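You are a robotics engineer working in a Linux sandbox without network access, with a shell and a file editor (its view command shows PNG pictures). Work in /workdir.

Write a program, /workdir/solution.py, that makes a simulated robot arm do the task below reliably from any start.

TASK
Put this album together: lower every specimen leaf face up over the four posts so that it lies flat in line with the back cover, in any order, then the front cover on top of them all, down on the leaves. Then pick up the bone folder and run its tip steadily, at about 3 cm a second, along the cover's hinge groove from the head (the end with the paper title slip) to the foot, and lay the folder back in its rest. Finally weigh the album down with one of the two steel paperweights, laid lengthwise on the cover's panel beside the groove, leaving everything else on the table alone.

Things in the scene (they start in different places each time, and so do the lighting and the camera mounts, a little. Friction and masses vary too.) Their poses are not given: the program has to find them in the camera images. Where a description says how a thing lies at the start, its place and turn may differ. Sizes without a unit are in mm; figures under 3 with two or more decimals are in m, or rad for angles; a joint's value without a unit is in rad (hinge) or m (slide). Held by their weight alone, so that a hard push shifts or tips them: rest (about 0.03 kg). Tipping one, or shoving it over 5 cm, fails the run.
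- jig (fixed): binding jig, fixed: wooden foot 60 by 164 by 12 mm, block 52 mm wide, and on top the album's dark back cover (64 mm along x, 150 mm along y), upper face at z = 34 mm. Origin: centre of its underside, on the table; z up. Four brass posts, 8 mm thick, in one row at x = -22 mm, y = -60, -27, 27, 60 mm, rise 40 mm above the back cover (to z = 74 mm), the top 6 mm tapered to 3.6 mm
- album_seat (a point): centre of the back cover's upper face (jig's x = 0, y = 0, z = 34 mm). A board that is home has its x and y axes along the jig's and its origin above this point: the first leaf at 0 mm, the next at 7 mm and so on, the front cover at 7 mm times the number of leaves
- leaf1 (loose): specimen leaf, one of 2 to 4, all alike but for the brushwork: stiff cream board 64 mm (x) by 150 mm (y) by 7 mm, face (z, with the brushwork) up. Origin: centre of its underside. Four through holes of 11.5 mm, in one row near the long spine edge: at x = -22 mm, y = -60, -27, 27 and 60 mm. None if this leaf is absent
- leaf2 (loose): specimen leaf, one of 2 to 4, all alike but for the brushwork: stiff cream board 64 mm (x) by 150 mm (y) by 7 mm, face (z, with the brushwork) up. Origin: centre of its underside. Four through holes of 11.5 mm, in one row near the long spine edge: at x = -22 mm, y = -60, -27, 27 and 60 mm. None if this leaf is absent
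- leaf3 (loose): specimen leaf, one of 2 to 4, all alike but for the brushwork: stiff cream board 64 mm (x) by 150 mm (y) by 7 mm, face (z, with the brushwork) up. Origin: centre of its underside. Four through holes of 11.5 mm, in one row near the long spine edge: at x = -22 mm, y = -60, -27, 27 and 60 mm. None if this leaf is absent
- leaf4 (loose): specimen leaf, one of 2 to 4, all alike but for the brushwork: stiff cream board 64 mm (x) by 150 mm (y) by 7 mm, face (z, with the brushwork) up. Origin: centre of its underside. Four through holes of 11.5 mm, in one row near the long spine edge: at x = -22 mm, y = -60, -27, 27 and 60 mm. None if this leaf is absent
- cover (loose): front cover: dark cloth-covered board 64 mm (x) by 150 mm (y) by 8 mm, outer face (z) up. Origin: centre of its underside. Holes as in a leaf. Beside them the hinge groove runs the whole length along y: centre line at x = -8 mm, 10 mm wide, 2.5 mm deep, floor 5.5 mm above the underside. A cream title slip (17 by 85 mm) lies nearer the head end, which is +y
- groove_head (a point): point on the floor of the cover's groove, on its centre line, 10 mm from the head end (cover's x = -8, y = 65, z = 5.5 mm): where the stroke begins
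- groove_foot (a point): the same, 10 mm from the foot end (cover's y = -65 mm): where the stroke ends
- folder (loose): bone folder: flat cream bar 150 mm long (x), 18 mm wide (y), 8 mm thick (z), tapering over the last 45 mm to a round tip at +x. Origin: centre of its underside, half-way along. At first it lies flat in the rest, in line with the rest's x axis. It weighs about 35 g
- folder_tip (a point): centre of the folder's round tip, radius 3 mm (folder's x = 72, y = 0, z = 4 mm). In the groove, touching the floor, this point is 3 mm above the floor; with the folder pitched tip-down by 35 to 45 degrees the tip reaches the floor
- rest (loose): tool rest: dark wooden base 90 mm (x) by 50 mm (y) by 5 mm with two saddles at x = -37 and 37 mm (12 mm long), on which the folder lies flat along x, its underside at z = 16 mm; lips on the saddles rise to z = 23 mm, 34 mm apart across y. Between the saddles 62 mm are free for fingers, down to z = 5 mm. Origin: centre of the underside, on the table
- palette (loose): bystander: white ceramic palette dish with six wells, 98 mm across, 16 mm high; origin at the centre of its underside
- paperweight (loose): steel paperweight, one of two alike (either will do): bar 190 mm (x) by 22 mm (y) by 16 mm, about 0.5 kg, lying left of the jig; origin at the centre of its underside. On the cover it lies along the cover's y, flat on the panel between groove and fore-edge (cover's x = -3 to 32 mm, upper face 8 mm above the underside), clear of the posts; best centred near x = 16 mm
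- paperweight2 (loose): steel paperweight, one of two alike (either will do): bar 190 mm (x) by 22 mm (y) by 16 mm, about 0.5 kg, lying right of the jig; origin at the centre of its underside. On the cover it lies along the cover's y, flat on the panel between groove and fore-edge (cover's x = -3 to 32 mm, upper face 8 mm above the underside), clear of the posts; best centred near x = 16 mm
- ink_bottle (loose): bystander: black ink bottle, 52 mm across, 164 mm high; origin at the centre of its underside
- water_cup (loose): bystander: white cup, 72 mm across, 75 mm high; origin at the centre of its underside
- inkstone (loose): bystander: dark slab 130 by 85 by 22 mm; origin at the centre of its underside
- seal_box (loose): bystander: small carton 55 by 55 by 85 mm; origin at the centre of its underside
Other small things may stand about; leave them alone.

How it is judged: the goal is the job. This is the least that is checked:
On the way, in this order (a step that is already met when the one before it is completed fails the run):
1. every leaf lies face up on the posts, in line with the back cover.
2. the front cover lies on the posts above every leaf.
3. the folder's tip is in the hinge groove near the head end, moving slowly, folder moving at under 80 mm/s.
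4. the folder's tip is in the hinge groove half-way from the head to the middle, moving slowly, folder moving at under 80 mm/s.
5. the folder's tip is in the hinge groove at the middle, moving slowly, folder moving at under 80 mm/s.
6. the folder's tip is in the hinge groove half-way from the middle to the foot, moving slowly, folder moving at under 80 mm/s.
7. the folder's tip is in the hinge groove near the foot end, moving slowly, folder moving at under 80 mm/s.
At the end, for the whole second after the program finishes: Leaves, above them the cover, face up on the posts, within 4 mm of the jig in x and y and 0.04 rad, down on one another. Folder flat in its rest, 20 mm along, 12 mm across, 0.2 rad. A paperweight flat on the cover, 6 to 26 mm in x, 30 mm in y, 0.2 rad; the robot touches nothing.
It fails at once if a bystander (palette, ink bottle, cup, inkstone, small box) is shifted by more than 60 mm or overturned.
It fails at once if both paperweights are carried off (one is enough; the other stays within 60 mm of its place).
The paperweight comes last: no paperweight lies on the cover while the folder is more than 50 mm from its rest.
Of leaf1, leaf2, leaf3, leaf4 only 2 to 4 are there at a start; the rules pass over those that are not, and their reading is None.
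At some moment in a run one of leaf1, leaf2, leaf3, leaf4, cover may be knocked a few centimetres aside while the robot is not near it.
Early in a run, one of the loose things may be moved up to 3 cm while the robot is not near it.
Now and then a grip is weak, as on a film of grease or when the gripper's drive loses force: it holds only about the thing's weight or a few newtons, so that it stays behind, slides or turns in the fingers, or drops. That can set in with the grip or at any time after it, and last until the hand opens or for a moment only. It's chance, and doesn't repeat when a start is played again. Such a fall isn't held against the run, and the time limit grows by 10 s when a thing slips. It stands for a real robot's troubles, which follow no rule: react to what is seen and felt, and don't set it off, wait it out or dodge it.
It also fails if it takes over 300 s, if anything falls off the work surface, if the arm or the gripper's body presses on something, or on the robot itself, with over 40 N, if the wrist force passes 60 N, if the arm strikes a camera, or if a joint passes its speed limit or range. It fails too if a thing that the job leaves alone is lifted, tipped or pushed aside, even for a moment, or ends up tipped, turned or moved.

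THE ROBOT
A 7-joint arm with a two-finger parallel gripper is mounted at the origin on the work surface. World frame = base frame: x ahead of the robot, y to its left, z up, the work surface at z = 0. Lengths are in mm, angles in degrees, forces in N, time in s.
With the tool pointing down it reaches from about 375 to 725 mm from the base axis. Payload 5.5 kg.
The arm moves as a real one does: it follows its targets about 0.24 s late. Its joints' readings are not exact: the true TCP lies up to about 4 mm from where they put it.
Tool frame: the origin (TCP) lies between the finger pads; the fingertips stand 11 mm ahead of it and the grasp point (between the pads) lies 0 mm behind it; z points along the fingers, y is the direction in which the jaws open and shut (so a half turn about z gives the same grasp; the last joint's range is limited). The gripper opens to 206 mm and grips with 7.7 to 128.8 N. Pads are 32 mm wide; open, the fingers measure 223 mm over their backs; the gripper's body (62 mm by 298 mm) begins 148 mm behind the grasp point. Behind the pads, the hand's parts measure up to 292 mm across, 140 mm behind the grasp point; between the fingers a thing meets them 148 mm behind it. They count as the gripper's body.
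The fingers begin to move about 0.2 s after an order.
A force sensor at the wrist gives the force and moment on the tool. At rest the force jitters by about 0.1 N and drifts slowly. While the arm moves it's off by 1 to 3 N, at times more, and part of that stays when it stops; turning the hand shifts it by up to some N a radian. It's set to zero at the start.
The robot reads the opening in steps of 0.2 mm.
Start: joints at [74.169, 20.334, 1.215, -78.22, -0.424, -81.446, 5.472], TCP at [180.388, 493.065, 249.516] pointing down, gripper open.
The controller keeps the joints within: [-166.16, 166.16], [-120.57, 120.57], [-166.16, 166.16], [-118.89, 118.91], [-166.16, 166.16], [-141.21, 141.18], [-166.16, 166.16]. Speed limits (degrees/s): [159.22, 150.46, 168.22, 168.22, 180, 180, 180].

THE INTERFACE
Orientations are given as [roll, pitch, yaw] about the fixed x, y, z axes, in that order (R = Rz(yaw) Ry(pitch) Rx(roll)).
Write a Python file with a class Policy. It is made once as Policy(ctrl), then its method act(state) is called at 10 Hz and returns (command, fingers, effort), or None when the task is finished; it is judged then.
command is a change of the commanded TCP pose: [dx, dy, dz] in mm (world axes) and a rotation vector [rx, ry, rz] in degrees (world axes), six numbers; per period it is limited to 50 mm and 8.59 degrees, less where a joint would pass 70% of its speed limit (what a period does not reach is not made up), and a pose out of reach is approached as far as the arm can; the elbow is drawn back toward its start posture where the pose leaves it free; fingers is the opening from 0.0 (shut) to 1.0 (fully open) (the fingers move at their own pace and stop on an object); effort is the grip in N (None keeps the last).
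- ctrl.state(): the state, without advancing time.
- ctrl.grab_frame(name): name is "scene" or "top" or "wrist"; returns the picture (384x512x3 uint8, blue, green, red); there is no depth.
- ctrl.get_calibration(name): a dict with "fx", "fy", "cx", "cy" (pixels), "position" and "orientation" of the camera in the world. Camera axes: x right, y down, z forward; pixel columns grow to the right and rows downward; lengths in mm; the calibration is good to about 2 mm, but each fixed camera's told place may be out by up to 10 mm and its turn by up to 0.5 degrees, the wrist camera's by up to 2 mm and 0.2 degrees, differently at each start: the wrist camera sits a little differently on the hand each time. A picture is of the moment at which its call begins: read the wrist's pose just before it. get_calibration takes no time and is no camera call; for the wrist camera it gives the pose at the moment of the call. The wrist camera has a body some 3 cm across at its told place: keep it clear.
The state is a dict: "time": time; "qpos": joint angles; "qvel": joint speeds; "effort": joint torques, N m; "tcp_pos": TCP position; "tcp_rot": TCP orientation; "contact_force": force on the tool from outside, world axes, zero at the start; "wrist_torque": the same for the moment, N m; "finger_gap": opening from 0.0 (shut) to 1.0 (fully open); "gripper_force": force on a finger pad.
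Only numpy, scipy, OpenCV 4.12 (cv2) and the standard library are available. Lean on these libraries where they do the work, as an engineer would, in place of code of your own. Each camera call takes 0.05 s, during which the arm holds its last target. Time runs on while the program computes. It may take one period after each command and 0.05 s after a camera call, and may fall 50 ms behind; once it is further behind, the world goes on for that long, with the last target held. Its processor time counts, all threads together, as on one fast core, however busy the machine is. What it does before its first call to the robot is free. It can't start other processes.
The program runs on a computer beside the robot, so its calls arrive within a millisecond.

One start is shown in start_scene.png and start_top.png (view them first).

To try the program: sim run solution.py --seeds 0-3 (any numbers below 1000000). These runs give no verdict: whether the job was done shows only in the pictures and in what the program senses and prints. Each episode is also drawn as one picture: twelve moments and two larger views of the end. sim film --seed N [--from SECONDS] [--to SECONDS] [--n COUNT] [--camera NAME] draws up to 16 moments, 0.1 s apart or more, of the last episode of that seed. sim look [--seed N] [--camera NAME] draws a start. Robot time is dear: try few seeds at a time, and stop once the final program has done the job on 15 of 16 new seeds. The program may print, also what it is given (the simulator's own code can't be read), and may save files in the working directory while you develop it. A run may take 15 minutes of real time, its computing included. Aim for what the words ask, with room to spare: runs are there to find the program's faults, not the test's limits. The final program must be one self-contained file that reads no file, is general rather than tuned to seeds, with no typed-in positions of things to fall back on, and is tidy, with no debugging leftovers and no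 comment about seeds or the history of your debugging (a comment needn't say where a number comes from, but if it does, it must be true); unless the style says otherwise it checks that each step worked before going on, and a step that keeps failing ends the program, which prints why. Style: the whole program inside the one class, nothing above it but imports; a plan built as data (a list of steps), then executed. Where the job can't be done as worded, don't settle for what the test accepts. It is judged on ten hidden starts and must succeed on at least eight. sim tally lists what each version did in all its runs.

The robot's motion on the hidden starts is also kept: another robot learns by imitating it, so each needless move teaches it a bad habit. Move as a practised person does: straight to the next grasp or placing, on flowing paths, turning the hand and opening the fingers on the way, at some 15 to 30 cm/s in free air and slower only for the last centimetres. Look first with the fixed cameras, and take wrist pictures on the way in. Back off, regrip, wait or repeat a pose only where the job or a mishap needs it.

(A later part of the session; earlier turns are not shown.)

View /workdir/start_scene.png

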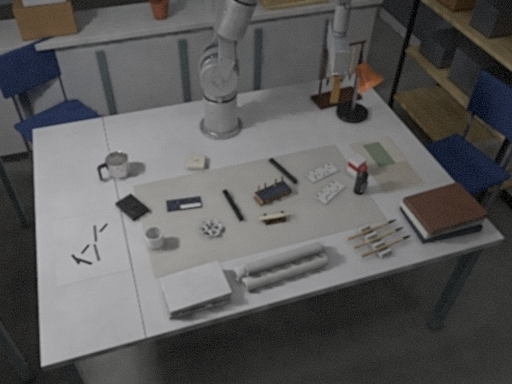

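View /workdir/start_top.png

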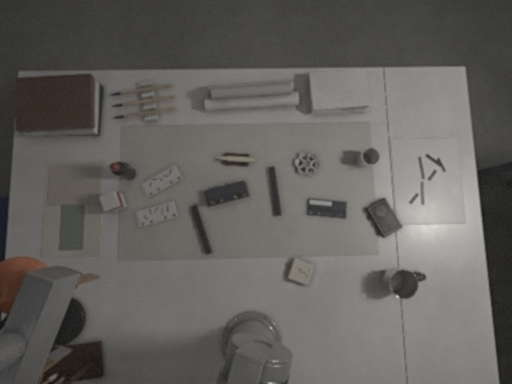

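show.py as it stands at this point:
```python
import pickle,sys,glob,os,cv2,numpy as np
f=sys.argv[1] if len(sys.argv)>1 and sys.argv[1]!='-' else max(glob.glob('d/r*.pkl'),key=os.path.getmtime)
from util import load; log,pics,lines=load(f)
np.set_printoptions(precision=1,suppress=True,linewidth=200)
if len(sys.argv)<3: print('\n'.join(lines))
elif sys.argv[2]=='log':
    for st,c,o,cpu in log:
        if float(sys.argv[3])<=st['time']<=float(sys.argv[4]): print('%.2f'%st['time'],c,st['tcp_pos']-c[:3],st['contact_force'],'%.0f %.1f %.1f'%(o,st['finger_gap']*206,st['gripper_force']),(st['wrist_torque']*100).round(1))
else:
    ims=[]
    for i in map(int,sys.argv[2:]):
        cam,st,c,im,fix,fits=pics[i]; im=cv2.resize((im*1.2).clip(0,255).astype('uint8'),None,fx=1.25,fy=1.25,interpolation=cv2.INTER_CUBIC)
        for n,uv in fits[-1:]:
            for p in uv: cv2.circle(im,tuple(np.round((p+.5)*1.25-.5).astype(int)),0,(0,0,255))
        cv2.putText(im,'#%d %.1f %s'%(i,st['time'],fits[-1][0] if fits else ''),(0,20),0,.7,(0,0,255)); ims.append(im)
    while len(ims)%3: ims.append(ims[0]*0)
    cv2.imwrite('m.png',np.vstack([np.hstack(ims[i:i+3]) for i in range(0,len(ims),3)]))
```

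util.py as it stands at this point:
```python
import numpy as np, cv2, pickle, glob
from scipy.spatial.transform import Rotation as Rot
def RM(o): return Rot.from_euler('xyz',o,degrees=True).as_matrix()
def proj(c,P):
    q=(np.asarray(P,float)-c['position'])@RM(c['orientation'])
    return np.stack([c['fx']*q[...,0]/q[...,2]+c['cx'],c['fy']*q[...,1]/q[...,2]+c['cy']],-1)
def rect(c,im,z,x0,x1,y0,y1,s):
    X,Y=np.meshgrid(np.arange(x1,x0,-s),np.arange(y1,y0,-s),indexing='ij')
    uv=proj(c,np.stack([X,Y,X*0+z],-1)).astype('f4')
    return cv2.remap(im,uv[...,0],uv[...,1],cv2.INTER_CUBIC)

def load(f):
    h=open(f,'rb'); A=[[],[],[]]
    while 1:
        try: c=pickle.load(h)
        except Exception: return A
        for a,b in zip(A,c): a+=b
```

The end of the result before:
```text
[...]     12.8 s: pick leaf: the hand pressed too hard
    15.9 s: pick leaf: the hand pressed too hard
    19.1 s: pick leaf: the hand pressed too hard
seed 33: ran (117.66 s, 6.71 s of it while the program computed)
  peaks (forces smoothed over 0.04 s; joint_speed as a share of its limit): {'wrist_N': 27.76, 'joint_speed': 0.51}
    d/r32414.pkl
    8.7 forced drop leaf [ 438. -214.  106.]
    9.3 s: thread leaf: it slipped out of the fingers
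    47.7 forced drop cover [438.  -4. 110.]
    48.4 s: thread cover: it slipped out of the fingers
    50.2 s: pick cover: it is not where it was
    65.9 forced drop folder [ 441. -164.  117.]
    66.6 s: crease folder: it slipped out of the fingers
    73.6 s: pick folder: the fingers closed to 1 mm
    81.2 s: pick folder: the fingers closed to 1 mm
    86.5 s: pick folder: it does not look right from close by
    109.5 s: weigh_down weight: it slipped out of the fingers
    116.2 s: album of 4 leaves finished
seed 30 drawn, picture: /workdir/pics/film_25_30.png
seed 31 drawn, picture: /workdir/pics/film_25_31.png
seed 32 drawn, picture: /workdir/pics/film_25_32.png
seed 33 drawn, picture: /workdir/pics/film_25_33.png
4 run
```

```bash
cd /workdir; python3 show.py d/r12597.pkl | grep -vE " cal " | tail -8| cut -c1-150; python3 show.py d/r15172.pkl log 27.2 29| cut -c1-120; python3 show.py d/r27531.pkl | grep -vE " cal " | awk '$1>8.9' | cut -c1-150;python3 show.py d/r27531.pkl log 11.8 13.2 | cut -c1-120; python3 show.py d/r32414.pkl | grep -E "found|RECO|hold |CPU|pick|refine" | awk '$1>8.9' | cut -c1-150
cat > mont.py <<'E'
from util import *; import sys
ims=[]
for a in sys.argv[1:]:
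    f,t=a.split(':'); log,pics,lines=load('d/r%s.pkl'%f); i=min(range(len(pics)),key=lambda i:abs(pics[i][1]['time']-float(t))+(pics[i][0]!='wrist'))
    cam,st,c,im,fix,fits=pics[i]; im=cv2.resize((im*1.2).clip(0,255).astype('uint8'),None,fx=1.25,fy=1.25,interpolation=cv2.INTER_CUBIC)
    for n,uv in fits[-1:]:
        for p in uv: cv2.circle(im,tuple(np.round((p+.5)*1.25-.5).astype(int)),0,(0,0,255))
    cv2.putText(im,'%s #%d %.1f %s'%(f,i,st['time'],fits[-1][0] if fits else ''),(0,20),0,.7,(0,0,255)); ims.append(im)
while len(ims)%3: ims.append(ims[0]*0)
cv2.imwrite('m.png',np.vstack([np.hstack(ims[i:i+3]) for i in range(0,len(ims),3)]))
E
python3 mont.py 12597:12 12597:15 27531:10.3 27531:11.4 32414:10.6 32414:49.6 32414:68.5 32414:72 32414:75.5 32414:83 32414:86.3 32414:111
```

View /workdir/m.png

```text
7.0    lower left 1.4 dF [0.87 1.81 2.31] err [-0.02  0.54  1.38]
7.3    fit pick #7 q 0.94 [ 329.77 -309.49   -2.23] yaw -5.05 tilt 0.0 d [0.41 0.15 0.  ] rel [-0.61 -0.05 12.87]
7.3 CARRY leaf
9.8    fit check_hold #8 q 0.93 [473.19  24.39  95.99] yaw 1.37 tilt 0.4 d [0.01 0.2  0.49] rel [-0.41 -0.05 12.38]
10.8 RECOVER leaf
12.3 CPU 1.23
14.7 CPU 2.45
20.2 CPU 0.26
27.21 [ 600.8 -109.2   93.5  180.    -0.    88.6] [-3.8 -2.3  7.6] [-0.4 -0.5 -0.9] 0 64.0 15.0 [12.8  5.8  0.9]
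27.31 [ 600.8 -109.2   92.3  180.    -0.    88.6] [-1.3 -1.2  4.8] [-0.4  0.  -2. ] 0 64.0 15.0 [ 1.9 -1.9 -0.4]
27.41 [ 600.8 -109.2   88.8  180.    -0.    88.6] [ 0.  -1.4  7. ] [-0.5 -0.3 -1.7] 0 64.0 15.0 [ 0.2  1.2 -0.1]
27.51 [ 600.8 -109.2   83.5  180.    -0.    88.6] [ 0.7 -1.5 11.7] [-0.4  0.2 -0.7] 0 64.0 15.0 [-1.1  1.  -1.2]
27.61 [ 600.8 -109.2   77.3  180.    -0.    88.6] [ 0.8 -1.1 16.2] [-0.5 -0.2 -0.9] 0 64.0 15.0 [-0.4  3.1 -0.5]
27.71 [ 600.8 -109.2   71.1  180.    -0.    88.6] [ 0.7 -0.4 18.8] [-0.6  0.4  0.4] 0 67.4 0.0 [ 0.7  1.8 -1.1]
27.81 [ 600.8 -109.2   65.9  180.    -0.    88.6] [ 0.6  0.5 18.9] [ 0.2 -0.8  0.6] 0 67.9 0.0 [1.2 2.5 0.3]
27.91 [ 600.8 -109.2   62.3  180.    -0.    88.6] [ 0.4  1.2 16.4] [-0.2 -0.7  0.1] 0 67.9 0.0 [-1.2  3.2  0. ]
28.01 [ 600.8 -109.2   61.1  180.    -0.    88.6] [ 0.3  1.9 11.6] [-0.2  0.2  0.5] 0 67.9 0.0 [1.1 2.2 0. ]
28.11 [ 600.8 -109.2   61.1  180.    -0.    88.6] [0.3 2.4 6.4] [ 0.1 -0.1 -0.3] 75 52.2 0.0 [ 2.2  2.3 -0.2]
9.0 RECOVER leaf
10.6    accept False [ -36.13 -279.32  -33.2 ] yaw 17.67 tilt 0.0
10.6 found [ 501.09 -154.34   -2.58] 11.151213137533079 0.0 False
10.6 PICK leaf
11.4    fit sight #9 q 0.77 [ 501.86 -155.04   -2.58] yaw 11.26 tilt 0.0 d [ 0.61 -0.84 -0.  ] rel [-35.77 -11.08 118.85]
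11.4    fit sight #9 q 0.77 [ 501.86 -155.04   -2.58] yaw 11.26 tilt 0.0 d [ 0.61 -0.84 -0.  ] rel [-35.77 -11.08 118.85]
11.4    hold [ 0.   0.  11.7] lean 0
11.6    fit refine #10 q 0.99 [ 502.73 -153.65   -3.5 ] yaw 11.31 tilt 0.0 d [ 1.13  1.19 -0.21] rel [ -3.37  -0.65 111.21]
11.6    fit refine #10 q 0.99 [ 502.73 -153.64   -3.5 ] yaw 11.31 tilt 0.0 d [ 1.13  1.2  -0.  ] rel [ -3.36  -0.65 111.21]
12.8 RECOVER leaf
14.1    accept False [ -35.1  -278.32  -34.57] yaw 17.67 tilt 0.0
14.1 found [ 502.23 -153.46   -3.96] 11.147926341426395 0.0 False
14.1 PICK leaf
14.1    fit sight #12 q 0.99 [ 502.39 -153.19   -3.96] yaw 11.20 tilt 0.0 d [0.21 0.23 0.  ] rel [ -1.43   0.47 152.17]
14.1    fit sight #12 q 0.99 [ 502.39 -153.19   -3.96] yaw 11.20 tilt 0.0 d [0.21 0.23 0.  ] rel [ -1.43   0.47 152.17]
14.1    hold [-0.  -8.  11.1] lean 0
14.1 CPU 0.12
14.3    fit refine #13 q 0.99 [ 502.37 -152.96   -2.89] yaw 11.20 tilt 0.0 d [0.03 0.23 0.57] rel [ -0.23   0.13 152.22]
14.3    fit refine #13 q 0.99 [ 502.37 -152.95   -2.89] yaw 11.21 tilt 0.0 d [ 0.03  0.24 -0.  ] rel [ -0.22   0.12 152.22]
15.6    lower left 1.5 dF [ 1.65  6.21 42.57] err [-0.21 -0.24 -0.3 ]
15.9 RECOVER leaf
17.1    accept False [ -40.22 -278.87  -33.83] yaw 17.23 tilt 0.0
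17.1 found [ 497.08 -153.43   -3.21] 10.708395612064097 0.0 False
17.1 PICK leaf
17.1    fit sight #15 q 0.99 [ 497.22 -153.62   -3.21] yaw 10.77 tilt 0.0 d [ 0.1  -0.21  0.  ] rel [ -0.12  -4.   151.51]
17.1    fit sight #15 q 0.99 [ 497.22 -153.62   -3.21] yaw 10.77 tilt 0.0 d [ 0.1  -0.21  0.  ] rel [ -0.12  -4.   151.51]
17.1    hold [ 0.   0.  11.1] lean 0
17.1    fit refine #16 q 0.99 [ 497.27 -153.49   -2.53] yaw 10.76 tilt 0.0 d [0.07 0.11 0.67] rel [ -0.28  -3.88 151.09]
17.1    fit refine #16 q 0.99 [ 497.27 -153.49   -2.53] yaw 10.76 tilt 0.0 d [0.07 0.11 0.  ] rel [ -0.28  -3.88 151.09]
17.1 CPU 0.18
18.8    lower left 1.3 dF [1.16 1.06 4.58] err [0.02 0.42 1.33]
19.1 RECOVER leaf
11.88 [ 502.7 -153.6   27.7  180.     0.   101.3] [-1.9 -0.2 45.1] [-0.6 -1.2  0.8] 77 92.0 0.0 [5.  3.2 0.1]
11.98 [ 502.7 -153.6   22.2  180.     0.   101.3] [-1.7 -0.1 35.7] [-1.2 -0.5 -1.7] 77 80.3 0.0 [ 2.  -1.7 -0.3]
12.08 [ 502.7 -153.6   19.4  180.     0.   101.3] [-2.   0.1 24.3] [-0.6 -0.2 -0.9] 77 77.5 0.0 [1.2 0.9 0.5]
12.18 [ 502.7 -153.6   15.7  180.     0.   101.3] [-2.2  0.3 16.9] [-0.5 -0.1 -0.2] 77 77.1 0.0 [ 2.3  1.4 -0.1]
12.28 [ 502.7 -153.6   11.9  180.     0.   101.3] [-1.5  0.4 13.7] [-0.  -0.6 -0.7] 77 77.0 0.0 [2.4 0.7 0.8]
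12.38 [ 502.7 -153.6    9.2  180.     0.   101.3] [ 0.   0.2 12.5] [ 0.4 -0.3  1.3] 77 77.0 0.0 [ 2.  -0.6 -0.8]
12.48 [ 502.7 -153.6    8.2  180.     0.   101.3] [0.9 0.1 9.9] [ 0.1 -0.4  0.7] 77 77.0 0.0 [ 0.3 -0.3 -1.2]
12.58 [ 502.7 -153.6    8.2  180.     0.   101.3] [0.8 0.3 6.1] [-0.5 -0.2  0.1] 77 77.0 0.0 [ 0.9  1.1 -0.8]
12.68 [ 502.7 -153.6    8.2  180.     0.   101.3] [0.2 0.5 3. ] [ 0.1  0.2 -0.7] 77 77.0 0.0 [2.2 2.2 0.1]
12.78 [ 502.7 -153.6   18.8  180.     0.   101.3] [ 0.1  0.6 -9.1] [-2.9  5.5 50.5] 77 77.0 25.6 [124.2 313.4 -27.3]
12.88 [ 502.7 -153.6   30.5  180.     0.   101.3] [  0.1   0.6 -20.8] [-3.3  6.4 52.3] 77 77.0 26.0 [143.6 314.7 -28.7]
12.98 [ 502.7 -153.6   48.5  180.     0.   101.3] [  0.1   0.7 -38.7] [ 3.6 -0.1 12.7] 77 77.0 6.3 [-16.4 -44.1   2.8]
13.08 [ 502.7 -153.6   70.6  180.     0.   101.3] [ -3.    1.5 -57.6] [-0.7  0.5 -1.9] 77 77.0 0.0 [ 2.   5.4 -0.1]
13.18 [ 502.7 -153.6   94.1  180.     0.   101.3] [ -4.6   2.3 -69.9] [-0.1  1.2 -1.1] 77 77.0 0.0 [ 3.5  8.3 -0.2]
9.3 RECOVER leaf
10.8 found [ 472.79 -135.16   36.52] 19.42753725295509 0.0 False
11.4    hold [ -0.  -40.   11.7] lean 0
12.1    fit refine #11 q 0.99 [ 473.97 -135.18   35.16] yaw 19.50 tilt 0.0 d [ 0.56 -0.52 -1.37] rel [31.25  3.24 63.93]
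12.1    fit refine #11 q 0.99 [ 473.96 -135.18   35.15] yaw 19.50 tilt 0.0 d [ 0.56 -0.52 -0.  ] rel [31.25  3.24 63.93]
13.5    fit pick #12 q 0.97 [ 473.89 -134.57   35.15] yaw 19.26 tilt 0.0 d [ 0.14  0.6  -0.  ] rel [40.04  0.25 12.39]
14.4    fit check_hold #13 q 0.93 [ 474.53 -131.98   93.09] yaw 13.66 tilt 2.2 d [-0.04 -0.22 -0.17] rel [39.82  0.21 12.55]
18.7    hold [ 0.   0.  12.3] lean 0
18.8    fit refine #16 q 1.00 [ 555.18 -375.02   -1.52] yaw -14.48 tilt 0.0 d [-0.24  0.33 -1.79] rel [ -4.3    5.07 106.68]
18.8    fit refine #16 q 1.00 [ 555.18 -375.02   -1.52] yaw -14.48 tilt 0.0 d [-0.24  0.33 -0.  ] rel [ -4.3    5.07 106.68]
20.4    fit pick #17 q 0.98 [ 555.14 -374.35   -1.52] yaw -14.59 tilt 0.0 d [-0.21  0.64  0.  ] rel [ 0.15  0.04 12.17]
22.0    fit check_hold #18 q 0.88 [ 482.93 -202.7    98.71] yaw -10.64 tilt 0.4 d [-0.13  0.23  0.43] rel [ 0.39 -0.1  11.74]
26.3    hold [ 0.   0.  12.3] lean 0
26.7    fit refine #21 q 1.00 [647.55 144.16  -1.8 ] yaw 2.12 tilt 0.0 d [-0.61 -1.02 -0.93] rel [ 4.11  6.23 88.1 ]
26.7    fit refine #21 q 1.00 [647.55 144.16  -1.8 ] yaw 2.12 tilt 0.0 d [-0.61 -1.02 -0.  ] rel [ 4.11  6.23 88.1 ]
28.1    fit pick #22 q 0.98 [647.57 144.34  -1.8 ] yaw 2.19 tilt 0.0 d [0.02 0.18 0.  ] rel [-0.08  0.11 13.01]
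30.0    fit check_hold #23 q 0.87 [500.87 -42.87  97.79] yaw -5.56 tilt 0.6 d [-0.05  0.16  0.57] rel [ 0.09  0.07 12.45]
35.2    hold [ 0.  32.  12.3] lean 0
35.9    fit refine #27 q 0.98 [406.72 408.92  -1.08] yaw 20.44 tilt 0.0 d [-0.35 -0.71  0.25] rel [-32.25   2.19  60.79]
35.9    fit refine #27 q 0.98 [406.72 408.92  -1.08] yaw 20.44 tilt 0.0 d [-0.35 -0.71 -0.  ] rel [-32.25   2.19  60.79]
37.3    fit pick #28 q 0.97 [406.14 408.22  -1.08] yaw 20.79 tilt 0.0 d [-0.79 -0.46 -0.  ] rel [-31.84   0.39  12.4 ]
40.2    fit check_hold #29 q 0.83 [440.16 -38.59  97.68] yaw -4.57 tilt 0.3 d [-0.03 -0.06 -0.39] rel [-31.9    0.35  12.79]
44.1    hold [ 0.   0.  12.6] lean 0
44.4    fit refine #33 q 0.96 [431.85 204.81  -0.43] yaw 8.68 tilt 0.0 d [ 0.52 -0.68  0.83] rel [ 4.83  1.   89.94]
44.4    fit refine #33 q 0.95 [431.85 204.81  -0.43] yaw 8.68 tilt 0.0 d [ 0.52 -0.68  0.  ] rel [ 4.84  0.99 89.94]
45.9    fit pick #34 q 0.96 [431.21 204.67  -0.44] yaw 8.56 tilt 0.0 d [-0.65 -0.04 -0.  ] rel [ 0.05  0.16 13.  ]
47.8    fit check_hold #35 q 0.99 [440.12 -29.06  97.15] yaw -4.27 tilt 1.3 d [ 0.04 -0.07 -0.47] rel [-0.03  0.2  13.47]
48.4 RECOVER cover
49.8 found [463.88 -82.33  66.96] -24.275180125762702 13.68427274523545 False
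49.8 CPU 0.12
50.2 RECOVER cover
51.0 found [546.78 -90.17  10.09] 0.5203089857126796 9.621275969261545 False
51.7    hold [ 0.   0.  11.4] lean 0
52.0    fit refine #40 q 0.91 [547.36 -89.79  10.36] yaw 0.21 tilt 8.6 d [-0.72  0.23  0.55] rel [11.73  1.58 94.45]
53.6    fit pick #41 q 0.82 [547.62 -89.64  10.41] yaw 0.30 tilt 9.3 d [0.27 0.14 0.07] rel [-0.08  0.18 12.11]
54.7    fit check_hold #42 q 0.98 [519.08 -93.61 101.06] yaw -1.97 tilt 5.6 d [ 0.02 -0.06 -0.1 ] rel [-0.15  0.2  12.21]
58.4    hold [0. 0. 5.] lean 0
58.7    fit refine #45 q 0.92 [712.01 -61.99  14.82] yaw 88.15 tilt 0.0 d [-0.84  0.14 -0.  ] rel [ 1.97  1.68 85.21]
60.2    fit pick #46 q 0.91 [712.37 -62.67  14.83] yaw 88.48 tilt 0.0 d [-0.66 -0.39  0.  ] rel [-1.25  0.28  5.73]
61.7    fit check_hold #47 q 0.94 [545.63 -87.47 130.48] yaw 85.84 tilt 24.1 d [ 0.69 -0.12  0.35] rel [-0.56  0.12  5.38]
66.6 RECOVER folder
68.5 found [ 429.35 -204.39   58.33] 69.04900382079494 40.0000192634137 False
68.5 CPU 1.60
70.9    hold [-8.    0.   13.87] lean 7
71.4    fit refine #52 q 0.56 [ 429.24 -204.34   58.32] yaw 69.20 tilt 40.0 d [0.  0.1 0. ] rel [-34.65  -4.13  56.82]
73.6 RECOVER folder
76.2 found [ 433.71 -209.72   57.93] 65.22726165581248 40.000101125364154 False
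76.2 CPU 1.63
78.7    hold [ 0.   0.  11.4] lean 0
78.9    fit refine #55 q 0.86 [ 432.44 -215.39   53.17] yaw 65.18 tilt 40.0 d [-4.12 -0.18 -0.  ] rel [-39.98   0.34  67.66]
81.2 RECOVER folder
83.5 found [ 445.36 -208.11   57.72] 61.27407721108075 47.99999766830711 False
83.5 CPU 1.72
86.0    hold [-8.    0.   13.27] lean 7
86.5    fit refine #58 q 0.44 [ 444.58 -207.62   57.67] yaw 59.63 tilt 48.0 d [ 0.    0.42 -0.  ] rel [-36.54  -4.66  50.14]
86.5 RECOVER folder
88.5 found [ 443.49 -212.49   46.28] 60.17822007647048 43.99999879667744 False
88.5 CPU 1.66
90.8    hold [-8.    0.   13.27] lean 7
91.0    fit refine #61 q 0.99 [ 441.47 -214.49   43.58] yaw 60.21 tilt 44.0 d [-0.62  0.07 -0.  ] rel [-35.12  -0.14  66.88]
92.5    fit pick #62 q 0.81 [ 441.14 -215.1    42.91] yaw 60.34 tilt 44.0 d [-0.96 -0.02 -0.  ] rel [ 7.94 -0.   12.62]
94.9    fit check_hold #63 q 0.93 [ 443.62 -129.89  135.26] yaw 79.02 tilt 20.6 d [-0.04 -0.09  0.58] rel [ 7.83  0.09 12.05]
100.9    fit check_hold #66 q 0.90 [ 433.44 -231.11  117.61] yaw 87.12 tilt 39.1 d [ 0.12 -0.2   0.56] rel [ 7.99  0.2  12.05]
102.6    fit check_hold #67 q 0.95 [ 638.2  -112.45  144.82] yaw 87.40 tilt 11.6 d [ 0.04 -0.1   0.31] rel [ 7.94  0.1  12.31]
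106.9    hold [ 0.  0. 15.] lean 0
107.3    fit refine #70 q 0.98 [ 617.14 -143.12   -1.02] yaw 172.55 tilt 0.0 d [-0.51 -0.48 -0.  ] rel [-3.15  4.3  77.15]
109.1    fit pick #71 q 0.93 [ 617.73 -142.83   -1.02] yaw 172.28 tilt 0.0 d [-0.54 -0.37 -0.  ] rel [ 1.53  0.02 13.37]
109.5 RECOVER weight
109.5 found [ 617.73 -142.83   -1.02] 172.2827344321976 0.00010097294718768778 False
109.7    hold [ 0.   0.  14.4] lean 0
109.7    fit refine #73 q 0.98 [ 617.28 -143.03   -1.02] yaw 172.30 tilt 0.0 d [ 0.08 -0.09 -0.  ] rel [-1.07  0.28 76.09]
111.6    fit pick #74 q 0.95 [ 617.66 -142.64   -1.02] yaw 171.88 tilt 0.0 d [-0.32 -0.44 -0.  ] rel [ 0.39 -0.06 14.59]
113.9    fit check_hold #75 q 0.93 [ 498.   -124.1    91.85] yaw -119.69 tilt 1.4 d [ 0.11  0.16 -0.88] rel [ 0.28  0.16 15.46]
```

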